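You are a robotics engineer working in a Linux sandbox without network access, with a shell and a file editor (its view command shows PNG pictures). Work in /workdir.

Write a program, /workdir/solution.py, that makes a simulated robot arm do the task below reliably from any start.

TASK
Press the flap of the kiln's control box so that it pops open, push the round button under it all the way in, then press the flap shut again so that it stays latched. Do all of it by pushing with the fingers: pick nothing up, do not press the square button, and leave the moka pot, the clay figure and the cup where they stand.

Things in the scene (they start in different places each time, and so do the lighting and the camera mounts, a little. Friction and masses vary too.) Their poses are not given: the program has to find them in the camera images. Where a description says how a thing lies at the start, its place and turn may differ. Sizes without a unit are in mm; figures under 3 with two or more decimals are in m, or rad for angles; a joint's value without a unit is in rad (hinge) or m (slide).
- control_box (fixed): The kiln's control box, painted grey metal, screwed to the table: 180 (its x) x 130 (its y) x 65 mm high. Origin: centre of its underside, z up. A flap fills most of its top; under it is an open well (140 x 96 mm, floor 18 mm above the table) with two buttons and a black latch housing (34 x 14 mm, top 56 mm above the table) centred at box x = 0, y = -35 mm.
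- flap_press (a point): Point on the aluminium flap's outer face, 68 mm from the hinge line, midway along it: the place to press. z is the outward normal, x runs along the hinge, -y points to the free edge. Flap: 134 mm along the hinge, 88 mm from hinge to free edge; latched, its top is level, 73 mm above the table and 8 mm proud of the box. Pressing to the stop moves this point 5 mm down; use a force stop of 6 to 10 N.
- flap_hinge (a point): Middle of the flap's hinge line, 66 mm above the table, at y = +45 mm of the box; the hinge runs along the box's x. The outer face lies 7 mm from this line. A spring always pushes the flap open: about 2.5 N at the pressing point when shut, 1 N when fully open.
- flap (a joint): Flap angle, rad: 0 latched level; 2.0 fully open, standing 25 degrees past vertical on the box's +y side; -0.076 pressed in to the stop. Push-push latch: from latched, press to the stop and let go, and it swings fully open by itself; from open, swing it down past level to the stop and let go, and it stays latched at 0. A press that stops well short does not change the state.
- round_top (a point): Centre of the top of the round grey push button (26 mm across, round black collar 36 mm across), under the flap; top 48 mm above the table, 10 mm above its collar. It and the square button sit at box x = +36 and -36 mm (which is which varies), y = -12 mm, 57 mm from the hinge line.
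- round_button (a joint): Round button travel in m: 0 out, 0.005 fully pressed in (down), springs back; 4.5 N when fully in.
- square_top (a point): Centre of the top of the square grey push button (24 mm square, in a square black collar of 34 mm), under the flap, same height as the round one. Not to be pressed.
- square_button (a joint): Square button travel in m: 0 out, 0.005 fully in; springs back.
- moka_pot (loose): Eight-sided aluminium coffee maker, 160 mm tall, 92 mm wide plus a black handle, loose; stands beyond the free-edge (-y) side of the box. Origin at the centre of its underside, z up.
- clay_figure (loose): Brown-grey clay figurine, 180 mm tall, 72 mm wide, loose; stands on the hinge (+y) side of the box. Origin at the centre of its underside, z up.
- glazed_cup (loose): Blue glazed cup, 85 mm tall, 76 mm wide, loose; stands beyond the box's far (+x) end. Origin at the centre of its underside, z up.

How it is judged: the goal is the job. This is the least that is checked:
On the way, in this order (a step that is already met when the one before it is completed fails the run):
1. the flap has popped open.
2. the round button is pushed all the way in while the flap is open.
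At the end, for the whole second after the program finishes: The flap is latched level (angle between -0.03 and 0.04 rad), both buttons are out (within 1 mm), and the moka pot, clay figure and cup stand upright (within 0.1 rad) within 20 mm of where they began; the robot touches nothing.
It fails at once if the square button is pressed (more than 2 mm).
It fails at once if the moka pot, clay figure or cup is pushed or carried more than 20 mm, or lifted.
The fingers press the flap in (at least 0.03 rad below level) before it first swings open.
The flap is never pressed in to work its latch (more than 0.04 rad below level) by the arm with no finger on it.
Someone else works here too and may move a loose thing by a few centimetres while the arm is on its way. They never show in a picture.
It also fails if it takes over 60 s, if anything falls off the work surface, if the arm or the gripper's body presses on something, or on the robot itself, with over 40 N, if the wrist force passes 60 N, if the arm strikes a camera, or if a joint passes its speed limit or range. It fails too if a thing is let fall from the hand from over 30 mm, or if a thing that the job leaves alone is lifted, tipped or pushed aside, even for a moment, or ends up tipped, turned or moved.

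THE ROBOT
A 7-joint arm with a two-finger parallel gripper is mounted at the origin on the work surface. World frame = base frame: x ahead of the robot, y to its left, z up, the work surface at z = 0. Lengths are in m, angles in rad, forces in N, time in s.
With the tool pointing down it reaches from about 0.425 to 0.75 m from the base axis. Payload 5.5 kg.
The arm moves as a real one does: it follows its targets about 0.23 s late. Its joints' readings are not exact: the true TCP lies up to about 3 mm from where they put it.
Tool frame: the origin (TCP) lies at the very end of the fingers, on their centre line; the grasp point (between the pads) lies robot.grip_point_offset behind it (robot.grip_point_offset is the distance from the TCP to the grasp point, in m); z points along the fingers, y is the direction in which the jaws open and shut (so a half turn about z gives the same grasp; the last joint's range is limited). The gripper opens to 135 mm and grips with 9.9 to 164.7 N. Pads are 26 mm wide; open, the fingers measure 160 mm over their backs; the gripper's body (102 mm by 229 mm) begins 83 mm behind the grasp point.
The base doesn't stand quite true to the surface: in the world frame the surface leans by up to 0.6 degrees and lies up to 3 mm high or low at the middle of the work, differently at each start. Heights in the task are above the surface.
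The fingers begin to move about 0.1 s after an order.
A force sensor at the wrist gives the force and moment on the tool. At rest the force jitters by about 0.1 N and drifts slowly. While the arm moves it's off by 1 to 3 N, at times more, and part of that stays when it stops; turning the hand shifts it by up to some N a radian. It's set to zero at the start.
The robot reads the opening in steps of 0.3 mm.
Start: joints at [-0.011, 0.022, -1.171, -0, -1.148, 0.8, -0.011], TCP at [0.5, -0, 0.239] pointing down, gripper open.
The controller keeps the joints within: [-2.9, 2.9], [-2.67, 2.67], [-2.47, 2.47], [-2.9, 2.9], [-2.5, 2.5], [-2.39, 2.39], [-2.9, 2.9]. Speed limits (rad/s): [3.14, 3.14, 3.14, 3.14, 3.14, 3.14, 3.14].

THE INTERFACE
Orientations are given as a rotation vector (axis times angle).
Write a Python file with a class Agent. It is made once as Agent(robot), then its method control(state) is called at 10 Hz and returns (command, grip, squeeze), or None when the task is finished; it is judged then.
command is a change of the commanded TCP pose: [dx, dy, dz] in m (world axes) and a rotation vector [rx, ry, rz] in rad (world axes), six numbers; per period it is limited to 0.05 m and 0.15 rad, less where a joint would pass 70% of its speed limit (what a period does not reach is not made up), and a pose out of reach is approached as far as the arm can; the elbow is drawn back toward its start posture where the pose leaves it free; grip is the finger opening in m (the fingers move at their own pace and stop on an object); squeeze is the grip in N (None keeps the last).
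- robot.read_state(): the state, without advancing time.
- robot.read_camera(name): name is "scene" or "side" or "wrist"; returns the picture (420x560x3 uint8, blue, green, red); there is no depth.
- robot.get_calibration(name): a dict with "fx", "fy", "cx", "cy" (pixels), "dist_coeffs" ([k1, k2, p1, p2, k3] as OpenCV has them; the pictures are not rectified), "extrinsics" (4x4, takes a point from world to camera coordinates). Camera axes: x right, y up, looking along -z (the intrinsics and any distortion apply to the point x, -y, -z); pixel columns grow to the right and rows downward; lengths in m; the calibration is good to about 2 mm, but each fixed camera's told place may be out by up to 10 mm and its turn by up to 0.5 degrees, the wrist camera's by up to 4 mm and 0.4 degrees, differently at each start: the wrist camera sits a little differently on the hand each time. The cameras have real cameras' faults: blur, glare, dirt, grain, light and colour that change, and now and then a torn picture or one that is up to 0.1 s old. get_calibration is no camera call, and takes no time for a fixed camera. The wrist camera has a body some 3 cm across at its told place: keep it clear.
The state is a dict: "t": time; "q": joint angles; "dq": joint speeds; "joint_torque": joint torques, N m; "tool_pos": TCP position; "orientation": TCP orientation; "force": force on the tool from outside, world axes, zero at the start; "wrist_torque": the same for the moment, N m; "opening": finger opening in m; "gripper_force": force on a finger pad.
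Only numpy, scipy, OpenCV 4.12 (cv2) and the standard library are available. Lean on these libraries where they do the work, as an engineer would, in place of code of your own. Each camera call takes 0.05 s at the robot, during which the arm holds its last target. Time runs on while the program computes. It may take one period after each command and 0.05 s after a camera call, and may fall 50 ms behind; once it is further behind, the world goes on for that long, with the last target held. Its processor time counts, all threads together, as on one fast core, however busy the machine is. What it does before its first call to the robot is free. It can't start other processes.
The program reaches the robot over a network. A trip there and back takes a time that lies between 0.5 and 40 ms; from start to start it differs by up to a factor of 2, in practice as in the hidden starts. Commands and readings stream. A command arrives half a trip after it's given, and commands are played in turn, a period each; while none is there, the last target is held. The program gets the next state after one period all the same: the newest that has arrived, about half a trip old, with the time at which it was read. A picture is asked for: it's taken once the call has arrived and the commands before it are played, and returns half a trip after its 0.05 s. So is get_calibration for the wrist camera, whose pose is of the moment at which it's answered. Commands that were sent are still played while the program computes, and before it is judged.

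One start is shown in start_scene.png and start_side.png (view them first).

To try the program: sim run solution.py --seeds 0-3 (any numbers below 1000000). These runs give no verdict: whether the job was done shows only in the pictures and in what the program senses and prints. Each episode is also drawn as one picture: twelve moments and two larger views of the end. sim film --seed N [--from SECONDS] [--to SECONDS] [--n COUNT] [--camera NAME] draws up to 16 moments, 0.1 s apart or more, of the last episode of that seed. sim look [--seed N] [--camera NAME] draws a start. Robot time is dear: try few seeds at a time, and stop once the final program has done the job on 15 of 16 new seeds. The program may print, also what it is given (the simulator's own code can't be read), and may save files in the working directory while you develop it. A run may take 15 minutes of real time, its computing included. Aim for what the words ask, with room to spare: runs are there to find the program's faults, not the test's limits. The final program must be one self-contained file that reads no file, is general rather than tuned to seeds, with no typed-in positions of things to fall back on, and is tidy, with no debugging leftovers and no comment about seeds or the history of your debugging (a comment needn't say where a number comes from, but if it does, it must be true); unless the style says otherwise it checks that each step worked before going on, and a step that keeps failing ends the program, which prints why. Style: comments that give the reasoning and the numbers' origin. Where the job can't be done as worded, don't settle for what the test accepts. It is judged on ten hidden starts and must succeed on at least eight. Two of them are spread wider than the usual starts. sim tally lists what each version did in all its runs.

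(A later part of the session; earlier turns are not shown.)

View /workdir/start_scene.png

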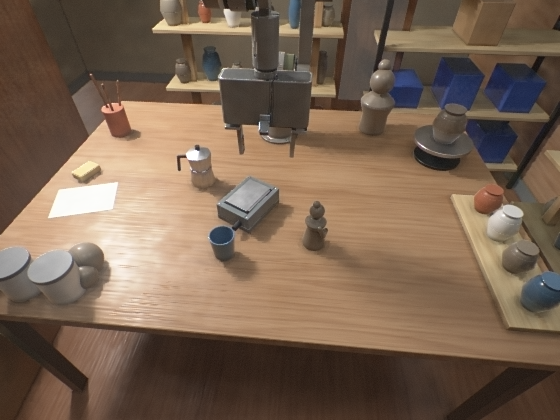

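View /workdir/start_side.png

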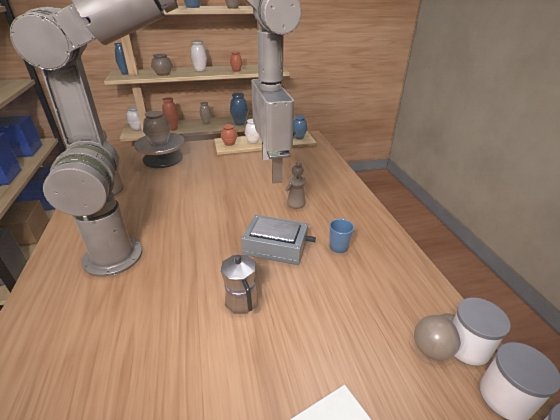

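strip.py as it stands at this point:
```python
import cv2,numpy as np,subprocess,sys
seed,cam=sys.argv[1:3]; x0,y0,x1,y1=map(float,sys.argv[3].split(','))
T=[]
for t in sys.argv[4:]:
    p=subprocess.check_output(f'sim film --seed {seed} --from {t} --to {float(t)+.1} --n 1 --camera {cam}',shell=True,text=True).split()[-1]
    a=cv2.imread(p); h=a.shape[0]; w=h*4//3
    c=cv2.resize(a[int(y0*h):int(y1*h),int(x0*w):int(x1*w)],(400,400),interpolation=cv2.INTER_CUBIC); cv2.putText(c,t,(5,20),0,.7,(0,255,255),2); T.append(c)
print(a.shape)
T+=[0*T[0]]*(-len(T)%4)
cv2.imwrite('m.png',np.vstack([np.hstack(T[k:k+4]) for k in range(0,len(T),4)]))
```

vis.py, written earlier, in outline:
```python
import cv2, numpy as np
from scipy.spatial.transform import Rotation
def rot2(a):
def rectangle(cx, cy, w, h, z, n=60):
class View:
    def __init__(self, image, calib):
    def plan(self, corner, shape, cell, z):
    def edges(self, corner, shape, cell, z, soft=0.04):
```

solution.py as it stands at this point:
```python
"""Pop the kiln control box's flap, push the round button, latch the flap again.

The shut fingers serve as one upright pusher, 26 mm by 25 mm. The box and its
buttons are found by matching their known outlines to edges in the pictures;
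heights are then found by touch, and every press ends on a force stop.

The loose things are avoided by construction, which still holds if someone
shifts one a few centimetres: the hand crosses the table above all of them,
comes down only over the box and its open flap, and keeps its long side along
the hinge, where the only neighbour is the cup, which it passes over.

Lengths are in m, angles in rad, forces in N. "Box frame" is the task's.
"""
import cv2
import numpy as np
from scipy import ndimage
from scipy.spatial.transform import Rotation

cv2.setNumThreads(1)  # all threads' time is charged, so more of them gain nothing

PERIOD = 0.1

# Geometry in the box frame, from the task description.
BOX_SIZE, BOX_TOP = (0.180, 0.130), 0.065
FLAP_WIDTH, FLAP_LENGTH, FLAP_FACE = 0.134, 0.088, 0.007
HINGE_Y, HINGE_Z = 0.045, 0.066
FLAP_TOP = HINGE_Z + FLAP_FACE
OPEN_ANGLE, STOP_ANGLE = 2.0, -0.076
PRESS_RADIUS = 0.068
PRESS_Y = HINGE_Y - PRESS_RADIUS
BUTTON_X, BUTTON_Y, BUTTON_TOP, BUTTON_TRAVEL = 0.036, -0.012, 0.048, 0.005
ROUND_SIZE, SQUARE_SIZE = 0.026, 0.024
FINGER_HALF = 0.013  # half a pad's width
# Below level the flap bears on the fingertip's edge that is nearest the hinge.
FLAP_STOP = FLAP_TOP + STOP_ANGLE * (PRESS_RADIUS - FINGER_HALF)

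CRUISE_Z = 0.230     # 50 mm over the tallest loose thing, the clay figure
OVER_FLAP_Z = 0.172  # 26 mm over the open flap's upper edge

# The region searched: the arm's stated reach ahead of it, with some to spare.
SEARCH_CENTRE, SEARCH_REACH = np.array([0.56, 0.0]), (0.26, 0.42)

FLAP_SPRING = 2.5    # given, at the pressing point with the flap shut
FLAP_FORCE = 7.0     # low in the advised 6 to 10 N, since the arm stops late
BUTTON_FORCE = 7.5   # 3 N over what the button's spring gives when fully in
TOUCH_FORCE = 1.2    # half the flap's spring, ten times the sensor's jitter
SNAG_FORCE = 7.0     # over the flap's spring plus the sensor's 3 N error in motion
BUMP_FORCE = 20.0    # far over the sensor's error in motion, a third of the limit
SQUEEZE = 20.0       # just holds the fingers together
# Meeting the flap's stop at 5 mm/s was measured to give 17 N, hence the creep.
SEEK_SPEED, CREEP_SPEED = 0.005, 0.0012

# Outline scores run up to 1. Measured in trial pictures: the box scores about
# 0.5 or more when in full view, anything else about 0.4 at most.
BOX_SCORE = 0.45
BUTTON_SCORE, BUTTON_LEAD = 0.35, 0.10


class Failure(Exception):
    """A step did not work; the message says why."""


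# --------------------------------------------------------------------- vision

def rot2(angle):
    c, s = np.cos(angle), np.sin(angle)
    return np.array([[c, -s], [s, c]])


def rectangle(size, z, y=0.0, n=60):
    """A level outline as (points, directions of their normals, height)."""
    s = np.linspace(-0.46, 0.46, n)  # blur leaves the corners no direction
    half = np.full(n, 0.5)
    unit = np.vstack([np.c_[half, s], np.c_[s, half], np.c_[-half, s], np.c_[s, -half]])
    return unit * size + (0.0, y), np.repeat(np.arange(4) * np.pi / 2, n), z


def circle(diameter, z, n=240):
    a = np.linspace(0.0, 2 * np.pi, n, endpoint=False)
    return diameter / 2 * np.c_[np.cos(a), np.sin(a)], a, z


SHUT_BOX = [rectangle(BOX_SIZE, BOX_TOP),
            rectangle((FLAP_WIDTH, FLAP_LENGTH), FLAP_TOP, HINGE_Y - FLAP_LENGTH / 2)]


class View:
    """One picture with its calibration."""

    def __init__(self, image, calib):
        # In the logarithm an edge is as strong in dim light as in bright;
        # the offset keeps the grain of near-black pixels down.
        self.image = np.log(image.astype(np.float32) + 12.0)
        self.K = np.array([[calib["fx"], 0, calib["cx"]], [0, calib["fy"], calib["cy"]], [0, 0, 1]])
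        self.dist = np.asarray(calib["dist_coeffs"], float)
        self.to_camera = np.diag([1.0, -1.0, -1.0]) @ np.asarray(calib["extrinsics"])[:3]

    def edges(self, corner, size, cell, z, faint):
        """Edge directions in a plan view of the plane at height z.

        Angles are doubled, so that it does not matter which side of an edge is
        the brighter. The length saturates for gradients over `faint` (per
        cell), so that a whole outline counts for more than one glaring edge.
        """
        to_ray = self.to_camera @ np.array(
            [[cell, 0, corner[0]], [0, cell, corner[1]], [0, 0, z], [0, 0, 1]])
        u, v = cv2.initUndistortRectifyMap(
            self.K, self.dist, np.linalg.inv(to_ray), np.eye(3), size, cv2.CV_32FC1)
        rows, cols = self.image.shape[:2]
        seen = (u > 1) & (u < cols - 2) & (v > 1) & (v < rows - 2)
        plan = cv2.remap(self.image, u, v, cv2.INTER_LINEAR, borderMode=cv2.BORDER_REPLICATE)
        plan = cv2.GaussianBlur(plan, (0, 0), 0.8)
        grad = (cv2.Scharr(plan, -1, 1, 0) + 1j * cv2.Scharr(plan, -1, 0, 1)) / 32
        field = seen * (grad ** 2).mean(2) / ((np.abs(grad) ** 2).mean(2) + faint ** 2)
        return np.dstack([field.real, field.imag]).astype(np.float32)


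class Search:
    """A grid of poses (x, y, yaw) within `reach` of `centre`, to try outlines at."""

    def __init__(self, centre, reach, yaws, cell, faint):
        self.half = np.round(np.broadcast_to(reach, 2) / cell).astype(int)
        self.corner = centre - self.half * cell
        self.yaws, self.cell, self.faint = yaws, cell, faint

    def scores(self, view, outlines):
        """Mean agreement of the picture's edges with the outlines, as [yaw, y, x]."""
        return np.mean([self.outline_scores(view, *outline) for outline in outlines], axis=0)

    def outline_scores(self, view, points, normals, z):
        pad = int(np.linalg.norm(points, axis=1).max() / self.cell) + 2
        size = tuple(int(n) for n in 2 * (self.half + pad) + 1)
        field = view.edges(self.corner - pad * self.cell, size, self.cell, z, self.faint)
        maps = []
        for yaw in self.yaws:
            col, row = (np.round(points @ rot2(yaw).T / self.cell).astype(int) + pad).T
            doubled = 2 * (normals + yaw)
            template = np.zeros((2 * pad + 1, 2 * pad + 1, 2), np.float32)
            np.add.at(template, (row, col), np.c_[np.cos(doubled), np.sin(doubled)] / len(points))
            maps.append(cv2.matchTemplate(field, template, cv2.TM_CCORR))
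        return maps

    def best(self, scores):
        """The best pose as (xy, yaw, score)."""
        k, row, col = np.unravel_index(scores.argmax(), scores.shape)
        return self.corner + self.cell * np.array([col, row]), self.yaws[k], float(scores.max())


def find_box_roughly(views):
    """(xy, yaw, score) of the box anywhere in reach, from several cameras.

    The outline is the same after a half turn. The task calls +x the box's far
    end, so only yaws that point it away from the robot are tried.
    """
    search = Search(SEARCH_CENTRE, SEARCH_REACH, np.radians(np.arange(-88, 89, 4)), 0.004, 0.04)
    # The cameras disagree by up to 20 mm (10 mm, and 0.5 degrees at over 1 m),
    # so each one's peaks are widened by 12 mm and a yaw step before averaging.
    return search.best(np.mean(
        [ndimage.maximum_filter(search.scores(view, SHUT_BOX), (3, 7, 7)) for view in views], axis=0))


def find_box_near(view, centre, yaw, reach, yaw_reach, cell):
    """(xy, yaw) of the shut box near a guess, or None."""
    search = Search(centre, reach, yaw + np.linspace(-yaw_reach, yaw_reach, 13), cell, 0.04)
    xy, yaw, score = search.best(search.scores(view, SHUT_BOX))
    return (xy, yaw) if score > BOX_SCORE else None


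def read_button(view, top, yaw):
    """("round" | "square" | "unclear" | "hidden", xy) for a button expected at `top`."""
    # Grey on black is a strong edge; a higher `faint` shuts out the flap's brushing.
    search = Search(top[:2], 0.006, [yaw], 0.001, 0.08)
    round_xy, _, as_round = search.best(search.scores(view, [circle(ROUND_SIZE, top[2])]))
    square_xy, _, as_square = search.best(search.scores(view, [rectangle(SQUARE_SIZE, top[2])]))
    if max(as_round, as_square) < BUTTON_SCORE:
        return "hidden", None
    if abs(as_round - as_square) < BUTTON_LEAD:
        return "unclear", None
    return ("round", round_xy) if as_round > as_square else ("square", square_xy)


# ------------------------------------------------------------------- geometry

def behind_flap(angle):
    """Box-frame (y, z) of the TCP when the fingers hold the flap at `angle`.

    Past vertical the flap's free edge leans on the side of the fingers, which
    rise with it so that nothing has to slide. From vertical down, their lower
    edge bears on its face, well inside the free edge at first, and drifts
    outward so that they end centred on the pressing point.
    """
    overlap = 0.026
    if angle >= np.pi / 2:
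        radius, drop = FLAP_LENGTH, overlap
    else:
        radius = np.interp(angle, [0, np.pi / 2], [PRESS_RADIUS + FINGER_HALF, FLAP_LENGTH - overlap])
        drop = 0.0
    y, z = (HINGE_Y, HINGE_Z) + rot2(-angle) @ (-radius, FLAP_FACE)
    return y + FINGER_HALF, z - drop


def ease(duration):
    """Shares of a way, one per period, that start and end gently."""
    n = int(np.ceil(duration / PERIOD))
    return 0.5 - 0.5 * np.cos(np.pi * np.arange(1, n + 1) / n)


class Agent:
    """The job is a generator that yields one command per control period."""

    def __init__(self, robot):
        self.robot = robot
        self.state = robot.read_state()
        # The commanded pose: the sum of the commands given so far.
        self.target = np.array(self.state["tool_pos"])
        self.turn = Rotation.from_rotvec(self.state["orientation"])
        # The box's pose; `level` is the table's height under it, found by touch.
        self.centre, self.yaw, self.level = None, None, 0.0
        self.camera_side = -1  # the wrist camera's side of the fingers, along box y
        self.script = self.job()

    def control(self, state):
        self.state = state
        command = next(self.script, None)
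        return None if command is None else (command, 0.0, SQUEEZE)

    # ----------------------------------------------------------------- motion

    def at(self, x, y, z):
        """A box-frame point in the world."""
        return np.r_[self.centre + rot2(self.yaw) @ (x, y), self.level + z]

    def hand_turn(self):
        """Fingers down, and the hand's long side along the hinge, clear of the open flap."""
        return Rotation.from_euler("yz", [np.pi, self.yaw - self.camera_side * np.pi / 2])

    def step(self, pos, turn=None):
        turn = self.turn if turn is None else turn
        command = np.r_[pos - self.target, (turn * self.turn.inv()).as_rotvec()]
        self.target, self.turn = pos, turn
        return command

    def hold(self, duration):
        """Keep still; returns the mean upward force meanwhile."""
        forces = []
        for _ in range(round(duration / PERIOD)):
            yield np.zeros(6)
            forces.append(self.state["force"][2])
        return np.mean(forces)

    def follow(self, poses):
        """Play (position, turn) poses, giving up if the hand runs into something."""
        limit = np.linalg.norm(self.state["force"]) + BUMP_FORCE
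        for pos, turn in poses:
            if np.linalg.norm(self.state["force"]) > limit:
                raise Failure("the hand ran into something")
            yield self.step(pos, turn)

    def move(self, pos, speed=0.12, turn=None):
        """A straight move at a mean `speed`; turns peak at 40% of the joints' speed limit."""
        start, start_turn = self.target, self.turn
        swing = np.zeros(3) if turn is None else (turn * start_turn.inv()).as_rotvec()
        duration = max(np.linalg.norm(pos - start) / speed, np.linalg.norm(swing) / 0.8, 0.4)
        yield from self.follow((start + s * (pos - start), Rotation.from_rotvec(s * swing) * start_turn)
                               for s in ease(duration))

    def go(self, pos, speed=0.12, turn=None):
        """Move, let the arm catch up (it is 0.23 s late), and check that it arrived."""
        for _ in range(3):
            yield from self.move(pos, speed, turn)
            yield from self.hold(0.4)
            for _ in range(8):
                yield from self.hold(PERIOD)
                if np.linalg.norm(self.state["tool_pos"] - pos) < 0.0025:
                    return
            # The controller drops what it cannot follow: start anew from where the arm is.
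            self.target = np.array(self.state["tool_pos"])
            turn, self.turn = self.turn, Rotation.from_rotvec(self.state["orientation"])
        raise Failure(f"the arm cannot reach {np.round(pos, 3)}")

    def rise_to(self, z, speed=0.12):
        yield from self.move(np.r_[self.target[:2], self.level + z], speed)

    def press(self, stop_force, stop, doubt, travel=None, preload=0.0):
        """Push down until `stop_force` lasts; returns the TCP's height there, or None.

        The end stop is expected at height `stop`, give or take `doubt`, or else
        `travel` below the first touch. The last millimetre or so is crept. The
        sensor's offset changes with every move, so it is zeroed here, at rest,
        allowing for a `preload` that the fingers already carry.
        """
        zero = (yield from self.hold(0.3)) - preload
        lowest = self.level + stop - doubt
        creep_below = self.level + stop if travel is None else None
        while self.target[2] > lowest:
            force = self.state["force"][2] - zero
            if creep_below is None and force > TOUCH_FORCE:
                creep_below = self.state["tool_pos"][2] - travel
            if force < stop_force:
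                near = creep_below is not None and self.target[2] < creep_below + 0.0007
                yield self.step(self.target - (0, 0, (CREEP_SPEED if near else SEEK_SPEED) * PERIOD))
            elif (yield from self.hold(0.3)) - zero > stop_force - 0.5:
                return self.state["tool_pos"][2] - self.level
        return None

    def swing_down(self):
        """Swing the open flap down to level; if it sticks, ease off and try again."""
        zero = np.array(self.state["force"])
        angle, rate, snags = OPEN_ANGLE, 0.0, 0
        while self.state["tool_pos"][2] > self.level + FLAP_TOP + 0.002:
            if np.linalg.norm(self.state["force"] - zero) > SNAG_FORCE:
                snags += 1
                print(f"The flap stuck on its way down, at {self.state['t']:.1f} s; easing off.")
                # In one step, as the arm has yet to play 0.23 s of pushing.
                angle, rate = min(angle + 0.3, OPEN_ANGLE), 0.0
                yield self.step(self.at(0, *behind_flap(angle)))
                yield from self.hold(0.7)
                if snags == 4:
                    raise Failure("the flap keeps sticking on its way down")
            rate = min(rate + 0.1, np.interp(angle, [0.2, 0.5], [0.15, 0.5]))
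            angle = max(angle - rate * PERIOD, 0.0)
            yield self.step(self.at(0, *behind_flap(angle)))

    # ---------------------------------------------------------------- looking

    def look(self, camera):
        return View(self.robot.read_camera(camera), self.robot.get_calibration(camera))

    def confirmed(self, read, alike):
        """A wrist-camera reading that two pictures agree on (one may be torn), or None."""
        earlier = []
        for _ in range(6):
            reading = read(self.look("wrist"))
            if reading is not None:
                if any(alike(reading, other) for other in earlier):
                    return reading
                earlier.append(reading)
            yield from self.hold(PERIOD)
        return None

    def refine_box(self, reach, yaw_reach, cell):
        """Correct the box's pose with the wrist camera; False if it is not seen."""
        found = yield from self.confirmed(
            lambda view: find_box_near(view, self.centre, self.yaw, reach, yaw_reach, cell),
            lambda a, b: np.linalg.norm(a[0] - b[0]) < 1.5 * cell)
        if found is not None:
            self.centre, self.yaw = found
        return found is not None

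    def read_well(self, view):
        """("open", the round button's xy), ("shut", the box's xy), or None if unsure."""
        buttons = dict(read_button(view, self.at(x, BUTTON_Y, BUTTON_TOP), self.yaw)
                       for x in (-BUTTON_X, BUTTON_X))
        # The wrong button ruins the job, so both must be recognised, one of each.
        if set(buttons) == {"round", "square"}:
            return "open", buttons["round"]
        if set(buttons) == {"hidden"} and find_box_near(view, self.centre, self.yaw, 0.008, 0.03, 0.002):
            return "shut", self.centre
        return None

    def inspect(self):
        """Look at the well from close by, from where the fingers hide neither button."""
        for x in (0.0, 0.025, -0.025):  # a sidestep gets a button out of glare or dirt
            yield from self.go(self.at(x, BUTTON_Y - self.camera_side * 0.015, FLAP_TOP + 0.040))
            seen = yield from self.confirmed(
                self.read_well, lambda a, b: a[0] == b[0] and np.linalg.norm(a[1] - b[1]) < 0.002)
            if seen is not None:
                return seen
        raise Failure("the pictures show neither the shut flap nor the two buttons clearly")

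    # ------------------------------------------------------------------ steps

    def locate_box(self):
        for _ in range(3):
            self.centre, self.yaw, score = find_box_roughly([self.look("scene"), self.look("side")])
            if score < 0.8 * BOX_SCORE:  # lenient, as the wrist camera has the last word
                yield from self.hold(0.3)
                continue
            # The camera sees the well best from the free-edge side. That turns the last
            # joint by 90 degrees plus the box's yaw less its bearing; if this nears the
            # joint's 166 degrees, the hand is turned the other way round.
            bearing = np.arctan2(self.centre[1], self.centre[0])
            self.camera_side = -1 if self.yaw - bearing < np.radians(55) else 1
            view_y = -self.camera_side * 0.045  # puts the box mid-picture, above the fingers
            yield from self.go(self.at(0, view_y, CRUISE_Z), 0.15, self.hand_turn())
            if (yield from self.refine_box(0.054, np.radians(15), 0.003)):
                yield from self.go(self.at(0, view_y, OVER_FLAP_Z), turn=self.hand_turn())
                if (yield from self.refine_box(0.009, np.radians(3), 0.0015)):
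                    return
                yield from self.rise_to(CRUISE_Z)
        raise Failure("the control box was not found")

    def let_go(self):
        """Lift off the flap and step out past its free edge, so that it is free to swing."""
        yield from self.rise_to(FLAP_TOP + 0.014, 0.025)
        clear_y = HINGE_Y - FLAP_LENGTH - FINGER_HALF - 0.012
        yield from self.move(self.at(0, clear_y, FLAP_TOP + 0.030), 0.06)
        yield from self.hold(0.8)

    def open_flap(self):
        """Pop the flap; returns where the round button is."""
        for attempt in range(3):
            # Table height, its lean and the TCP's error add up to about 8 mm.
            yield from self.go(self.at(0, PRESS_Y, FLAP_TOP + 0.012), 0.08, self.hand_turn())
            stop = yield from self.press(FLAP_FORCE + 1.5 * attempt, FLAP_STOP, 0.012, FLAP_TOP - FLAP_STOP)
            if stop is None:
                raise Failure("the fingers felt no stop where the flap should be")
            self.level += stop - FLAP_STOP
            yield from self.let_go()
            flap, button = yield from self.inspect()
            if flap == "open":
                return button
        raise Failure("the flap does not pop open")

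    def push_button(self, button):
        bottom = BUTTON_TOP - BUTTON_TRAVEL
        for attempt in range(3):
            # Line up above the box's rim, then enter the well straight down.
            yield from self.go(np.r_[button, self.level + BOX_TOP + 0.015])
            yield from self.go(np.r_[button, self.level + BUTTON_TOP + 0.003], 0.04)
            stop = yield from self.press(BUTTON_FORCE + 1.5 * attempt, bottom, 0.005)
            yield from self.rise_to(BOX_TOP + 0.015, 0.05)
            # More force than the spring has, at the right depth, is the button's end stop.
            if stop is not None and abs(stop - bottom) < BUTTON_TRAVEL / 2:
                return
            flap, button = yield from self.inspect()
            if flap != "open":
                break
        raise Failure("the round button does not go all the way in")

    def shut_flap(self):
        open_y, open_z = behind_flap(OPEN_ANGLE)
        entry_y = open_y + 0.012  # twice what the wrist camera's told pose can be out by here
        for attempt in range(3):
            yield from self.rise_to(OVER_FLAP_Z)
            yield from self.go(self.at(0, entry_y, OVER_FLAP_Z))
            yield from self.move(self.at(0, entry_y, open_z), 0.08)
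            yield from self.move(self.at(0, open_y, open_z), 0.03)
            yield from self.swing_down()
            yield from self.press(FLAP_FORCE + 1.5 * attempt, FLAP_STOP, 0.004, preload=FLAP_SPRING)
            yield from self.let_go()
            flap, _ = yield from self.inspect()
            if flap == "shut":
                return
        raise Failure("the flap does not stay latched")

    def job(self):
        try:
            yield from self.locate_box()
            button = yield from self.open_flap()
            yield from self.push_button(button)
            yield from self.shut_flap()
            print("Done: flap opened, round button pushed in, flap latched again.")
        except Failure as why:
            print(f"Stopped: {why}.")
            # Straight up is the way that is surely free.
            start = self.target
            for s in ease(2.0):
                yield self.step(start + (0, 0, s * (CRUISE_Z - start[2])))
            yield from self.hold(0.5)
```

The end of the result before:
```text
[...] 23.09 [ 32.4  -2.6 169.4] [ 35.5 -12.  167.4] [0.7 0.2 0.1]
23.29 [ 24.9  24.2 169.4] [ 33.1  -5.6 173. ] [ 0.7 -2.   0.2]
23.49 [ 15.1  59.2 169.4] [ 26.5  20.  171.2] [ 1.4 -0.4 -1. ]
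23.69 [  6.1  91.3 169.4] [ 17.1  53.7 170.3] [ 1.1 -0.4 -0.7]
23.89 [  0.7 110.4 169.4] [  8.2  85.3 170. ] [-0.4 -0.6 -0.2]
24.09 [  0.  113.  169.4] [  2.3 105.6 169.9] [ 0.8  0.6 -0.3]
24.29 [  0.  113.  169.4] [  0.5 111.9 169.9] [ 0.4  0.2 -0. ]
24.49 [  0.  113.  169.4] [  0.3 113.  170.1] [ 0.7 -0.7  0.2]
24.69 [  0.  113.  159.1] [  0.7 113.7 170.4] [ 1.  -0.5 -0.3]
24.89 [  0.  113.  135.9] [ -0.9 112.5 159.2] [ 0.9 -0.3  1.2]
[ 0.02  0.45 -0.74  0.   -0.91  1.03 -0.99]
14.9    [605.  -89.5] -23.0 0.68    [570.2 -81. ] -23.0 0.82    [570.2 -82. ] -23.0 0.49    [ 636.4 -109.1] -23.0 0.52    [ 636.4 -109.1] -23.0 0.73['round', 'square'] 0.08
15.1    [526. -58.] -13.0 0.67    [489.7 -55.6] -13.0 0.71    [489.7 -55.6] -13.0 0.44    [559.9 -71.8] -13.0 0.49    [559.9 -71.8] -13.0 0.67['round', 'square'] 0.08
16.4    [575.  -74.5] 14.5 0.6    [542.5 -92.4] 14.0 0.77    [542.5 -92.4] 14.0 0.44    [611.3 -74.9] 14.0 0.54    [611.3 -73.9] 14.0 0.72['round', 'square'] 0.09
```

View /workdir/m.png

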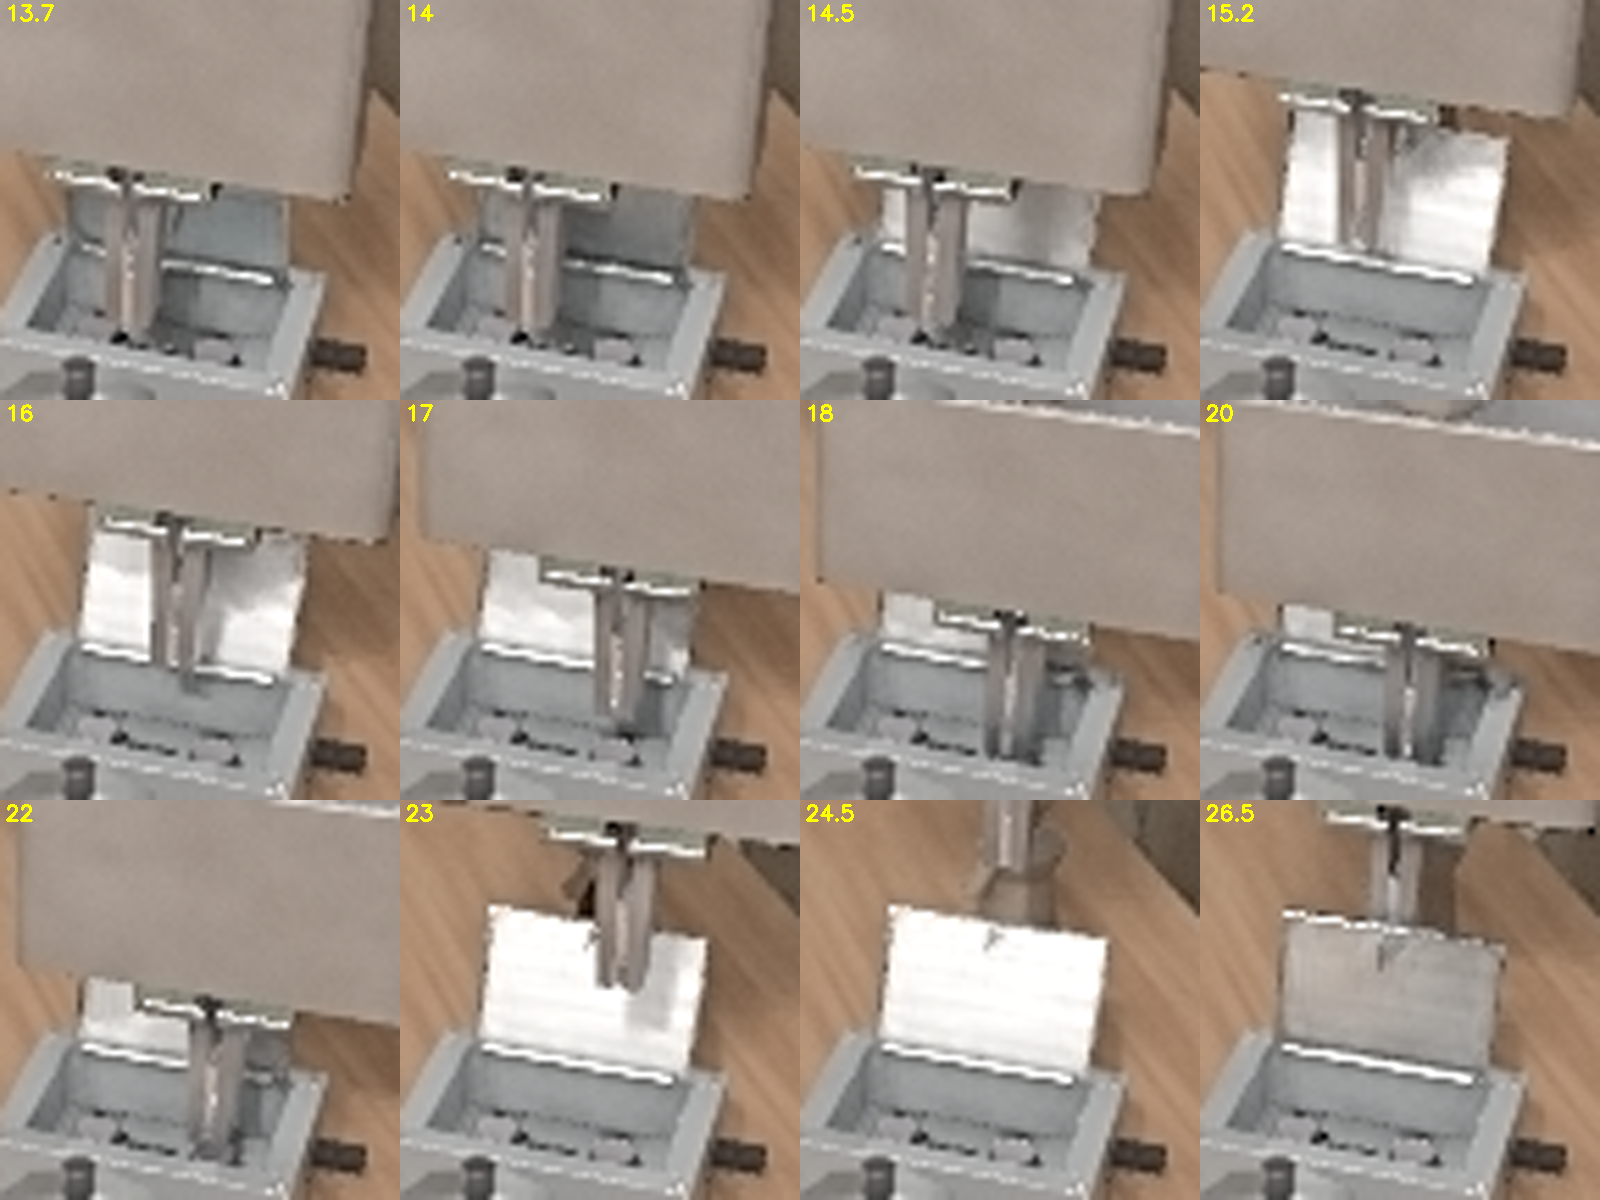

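```bash
cd /workdir; python3 strip.py 13 scene 0.42,0.42,0.60,0.66 13.4 13.7 14 14.3 14.6 15.2 16.5 17.3 18 20.5 23.5 24.3; cp m.png m1.png; python3 strip.py 22 scene 0.36,0.34,0.54,0.58 15.5 16.4 17.5 20 21.5 24.3 24.7 25.5
```

View /workdir/m1.png

View /workdir/m.png

```text
(450, 1200, 3)
(450, 1200, 3)
```

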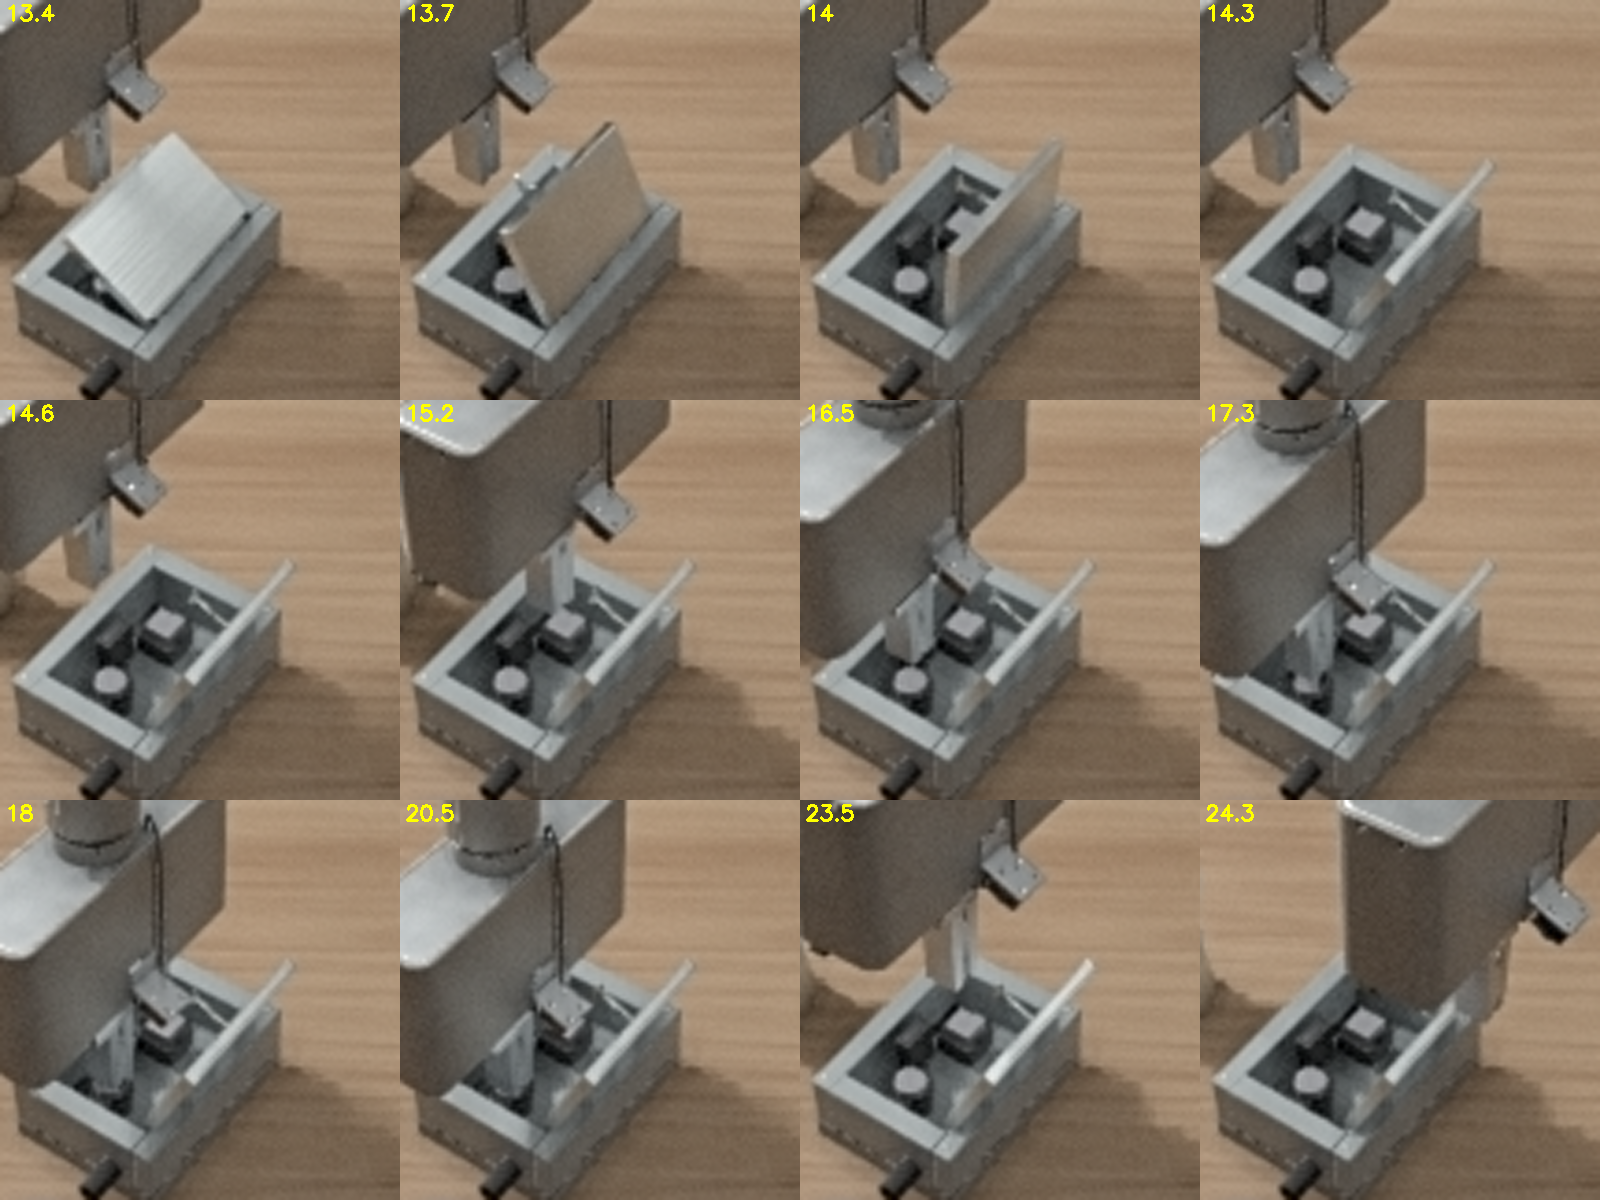

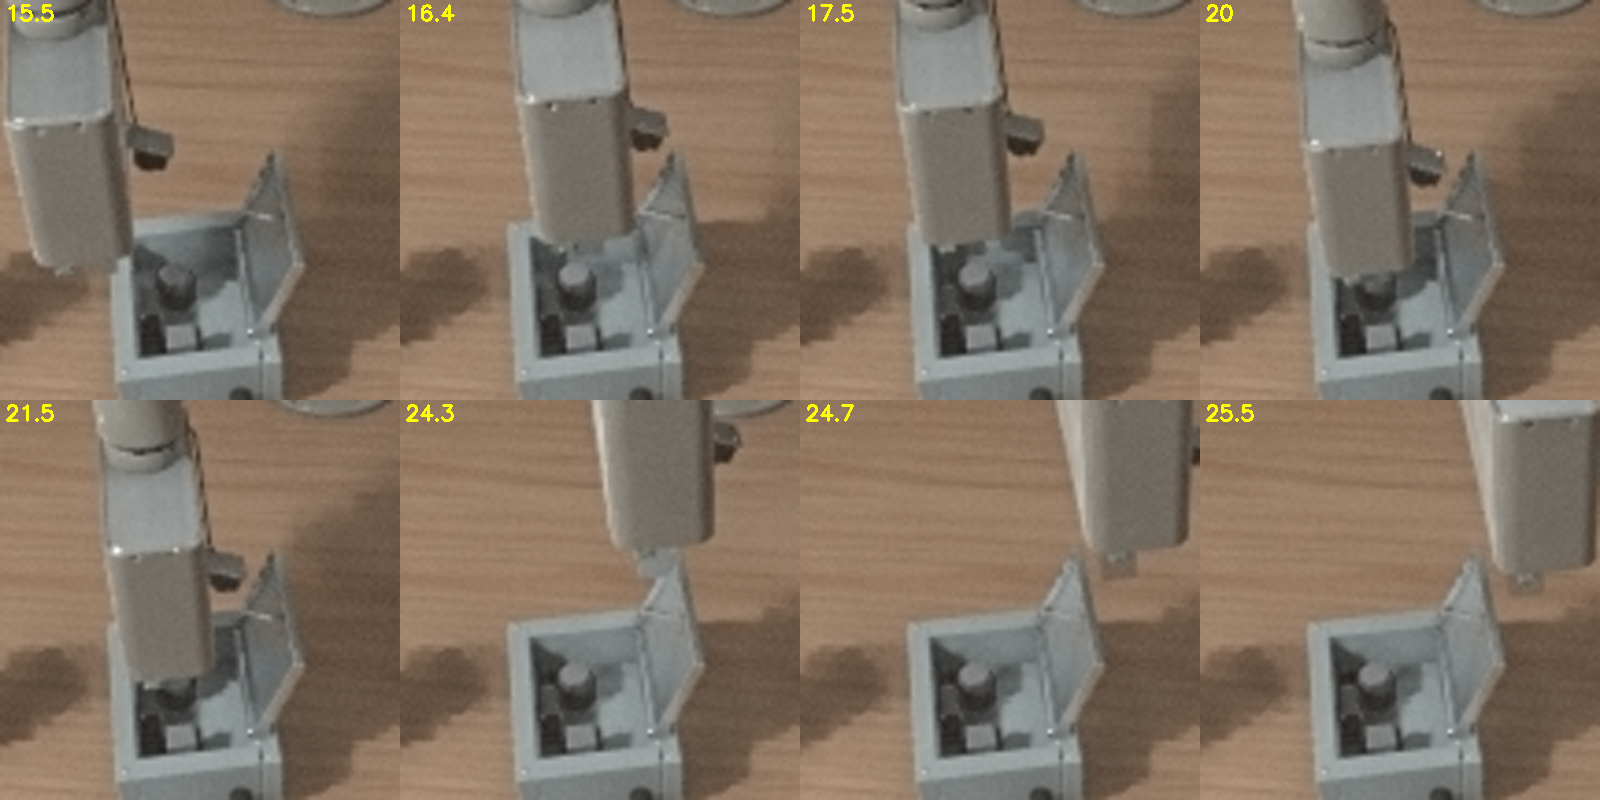

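```bash
cd /workdir; cat > pin.py <<'E'
import cv2,numpy as np,subprocess,sys,pickle
from vis import rot2
T=[]
for a in sys.argv[1:]:
    seed,f=a.split(':')
    D,L,c,yaw=pickle.load(open(f'data/run_{f}.pkl','rb'))
    P=np.array([np.r_[(s['tool_pos'][:2]-c)@rot2(yaw),s['tool_pos'][2],s['t']] for s in L])
    armed=False
    for p in P:
        if p[1]>.09 and p[2]<.14: armed=True
        if armed and p[2]<.106 and p[1]<.03:
            armed=False; t=round(p[3],1)
            q=subprocess.check_output(f'sim film --seed {seed} --from {t} --to {t+.1} --n 1 --camera wrist',shell=True,text=True).split()[-1]
            im=cv2.resize(cv2.imread(q)[165:285,255:375],(400,400),interpolation=cv2.INTER_CUBIC); cv2.putText(im,f'{seed} {t}',(5,20),0,.7,(0,255,255),2); T.append(im)
T+=[0*T[0]]*(-len(T)%4)
cv2.imwrite('m.png',np.vstack([np.hstack(T[k:k+4]) for k in range(0,len(T),4)]))
E
python3 pin.py 14:68629975 20:42421952 21:52411482 22:84991636
```

View /workdir/m.png

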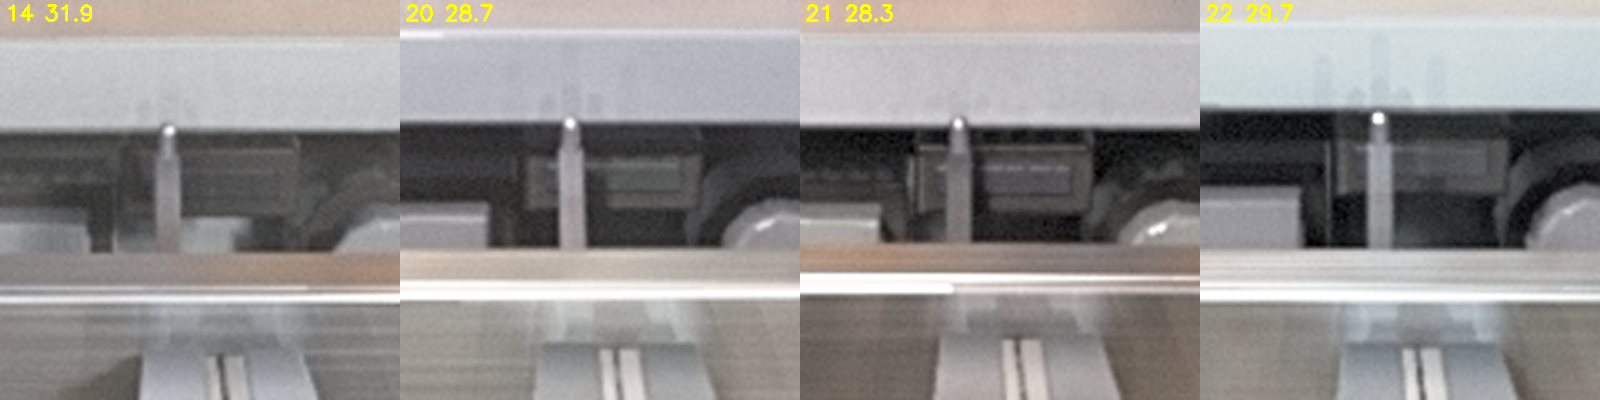

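```bash
cd /workdir; python3 strip.py 13 scene 0.495,0.52,0.535,0.5734 14.4 15 15.6 16.2 16.8 17.4 18 18.8 19.6 20.4 21.2 21.8 22.2 22.6 23 23.4
```

View /workdir/m.png

```text
(450, 1200, 3)
```

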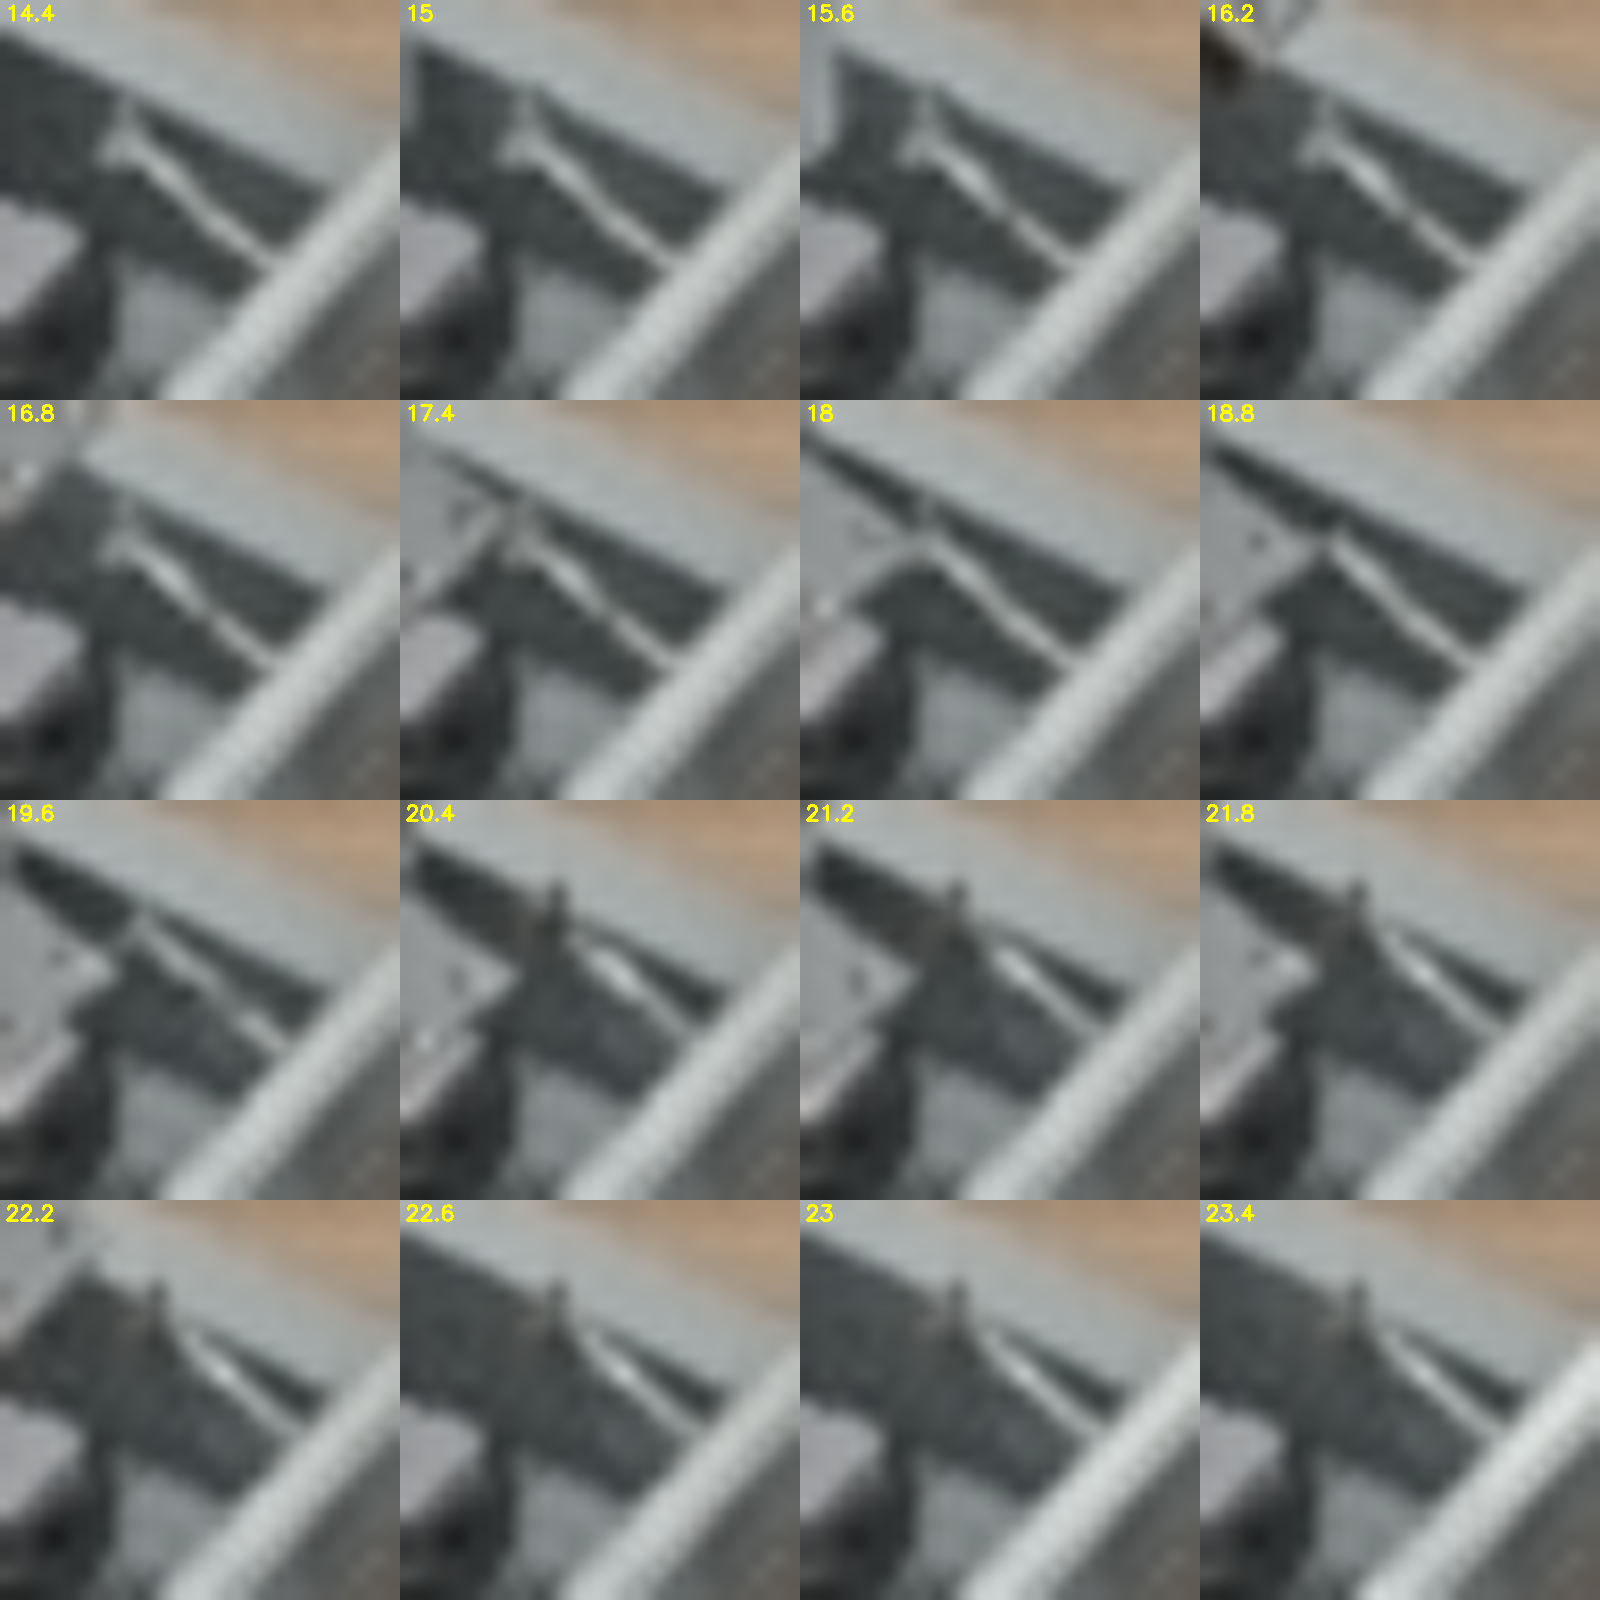

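```bash
cd /workdir; cat > t3.py <<'E'
import cv2,numpy as np,pickle,glob
from solution import View
from scipy.spatial.transform import Rotation as R
D,L=pickle.load(open(glob.glob('data/probe*')[0],'rb'))
D2,L2,_,_=pickle.load(open('data/run_63026768.pkl','rb'))
T=[]
for n,im,cal,st in [D[0],D[1],D[7],(*D2[-2][:3],L2[-1]),(*D2[-1][:3],L2[-1]),D[6]]:
    v=View(im,cal); Rt=R.from_rotvec(st['orientation'])
    def pr(p):
        w=st['tool_pos']+Rt.apply(p); c=v.to_camera@np.r_[w,1]
        return cv2.projectPoints(c[None],np.zeros(3),np.zeros(3),v.K,v.dist)[0].ravel()
    c=pr([0,0,-.11]); k=4
    M=np.array([[k,0,260-k*c[0]],[0,k,260-k*c[1]]]); o=cv2.warpAffine(im,M,(520,520),flags=cv2.INTER_CUBIC)
    o=cv2.convertScaleAbs(o,alpha=130/o.mean())
    q=lambda p:tuple((M@np.r_[pr(p),1]).astype(int))
    B=[q([a*.051,b*.1145,-.0945]) for a,b in((1,1),(1,-1),(-1,-1),(-1,1))]
    cv2.polylines(o,[np.array(B)],True,(0,255,0)); cv2.circle(o,q([0,0,0]),3,(0,0,255)); cv2.circle(o,q([.1,-.0106,-.194]),8,(255,0,255))
    T.append(o)
cv2.imwrite('m.png',np.vstack([np.hstack(T[:3]),np.hstack(T[3:])]))
E
python3 t3.py
```

View /workdir/m.png

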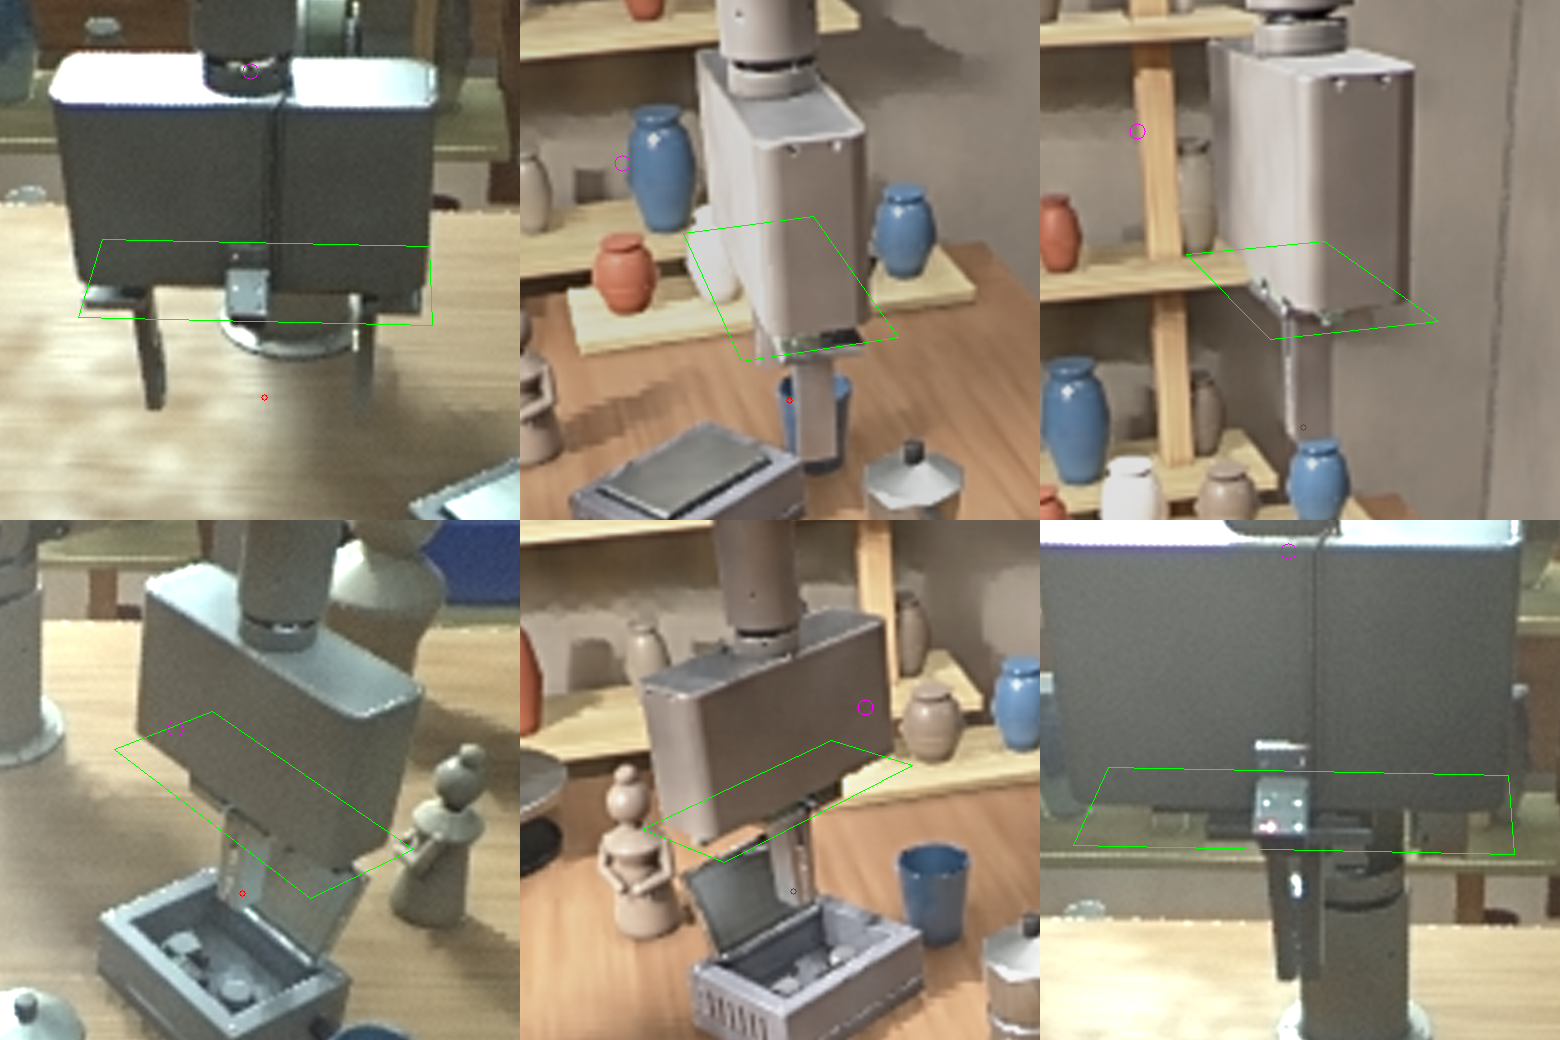

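```bash
cd /workdir; python3 - <<'E'
s=open('solution.py').read()
def rep(a,b):
    global s
    assert s.count(a)==1,a
    s=s.replace(a,b)
def between(a,b,new):
    global s
    i=s.index(a); j=s.index(b,i); s=s[:i]+new+s[j:]
rep('''
Lengths are in m,''','''
The latch's pin, not in the task's description but seen in pictures, stands some
30 mm out of the flap's inner face and slides freely along the hinge. If the
hand brushes it aside the flap can no longer be shut, so it is given room.

Lengths are in m,''')
rep("OVER_FLAP_Z = 0.172  # 26 mm over the open flap's upper edge","OVER_FLAP_Z = 0.185  # the open flap reaches 146 mm, its pin about 160 mm")
rep("        self.camera_side = -1  # the wrist camera's side of the fingers, along box y\n","")
between("    def hand_turn","    def step",'''    def hand_turn(self):
        """Fingers down, the hand's long side along the hinge, its camera on the hinge side.

        In pictures the body reaches about 35 mm from the fingers on the camera's
        side, but 67 mm on the other, which would touch the latch pin while the
        button is pressed. The camera itself rides 194 mm up, well over the flap.
        """
        # The last joint stands at the hand's bearing less its heading, and the bearing
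        # is greatest behind the flap. Where that nears its limit, the hand stays askew.
        x, y, _ = self.at(0, *behind_flap(OPEN_ANGLE))
        heading = max(self.yaw - np.pi / 2, np.arctan2(y, x) - WRIST_RANGE)
        return Rotation.from_euler("yz", [np.pi, heading])

''')
rep("PERIOD = 0.1\n","PERIOD = 0.1\nWRIST_RANGE = 2.8  # 0.1 short of the last joint's limit\n")
between("            # The camera sees the well best","            yield from self.go(self.at(0, view_y, CRUISE_Z)","")
rep("    def locate_box(self):\n","    def locate_box(self):\n        \"\"\"Find the box with the fixed cameras, then twice more, ever closer, from the wrist.\"\"\"\n        view_y = -0.045  # with the fingers here the box lies mid-picture, clear of them\n")
rep("BUTTON_Y - self.camera_side * 0.015","BUTTON_Y - 0.015")
between("        clear_y =","        yield from self.hold(0.8)",'''        # A little toward -x as well: the latch pin comes up at about x = +8 mm.
        clear_y = HINGE_Y - FLAP_LENGTH - FINGER_HALF - 0.016
        yield from self.move(self.at(-0.015, clear_y, FLAP_TOP + 0.030), 0.06)
''')
rep("        yield from self.hold(0.8)","        yield from self.hold(1.0)  # the flap was seen to take a second to swing open")
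rep("0.35, 0.10","0.35, 0.06")
rep('''                print(f"The flap stuck on its way down, at {self.state['t']:.1f} s; easing off.")\n''','''                print("The flap stuck on its way down; easing off.")\n''')
rep("snags == 4","snags == 3")
rep("            rate = min(rate + 0.1,","            # In rad/s: gather speed gently, and slow down before the pin enters the latch.\n            rate = min(rate + 0.1,")
open('solution.py','w').write(s)
E
cat solution.py logwrap.txt > dev.py; sim run dev.py --seeds 13-13;  sim run dev.py --seeds 15-15
```

```text
seed 13: ran (41.12 s, 0.49 s of it while the program computed)
  peaks (forces smoothed over 0.04 s; joint_speed as a share of its limit): {'wrist_N': 11.38, 'joint_speed': 0.38}
  printed:
    Done: flap opened, round button pushed in, flap latched again.
    data/run_86104650.pkl
seed 13 drawn, picture: /workdir/pics/film_9_13.png
1 run
seed 15: ran (40.48 s, 0.38 s of it while the program computed)
  peaks (forces smoothed over 0.04 s; joint_speed as a share of its limit): {'wrist_N': 12.01, 'joint_speed': 0.44}
  printed:
    Done: flap opened, round button pushed in, flap latched again.
    data/run_47233612.pkl
seed 15 drawn, picture: /workdir/pics/film_10_15.png
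1 run
```

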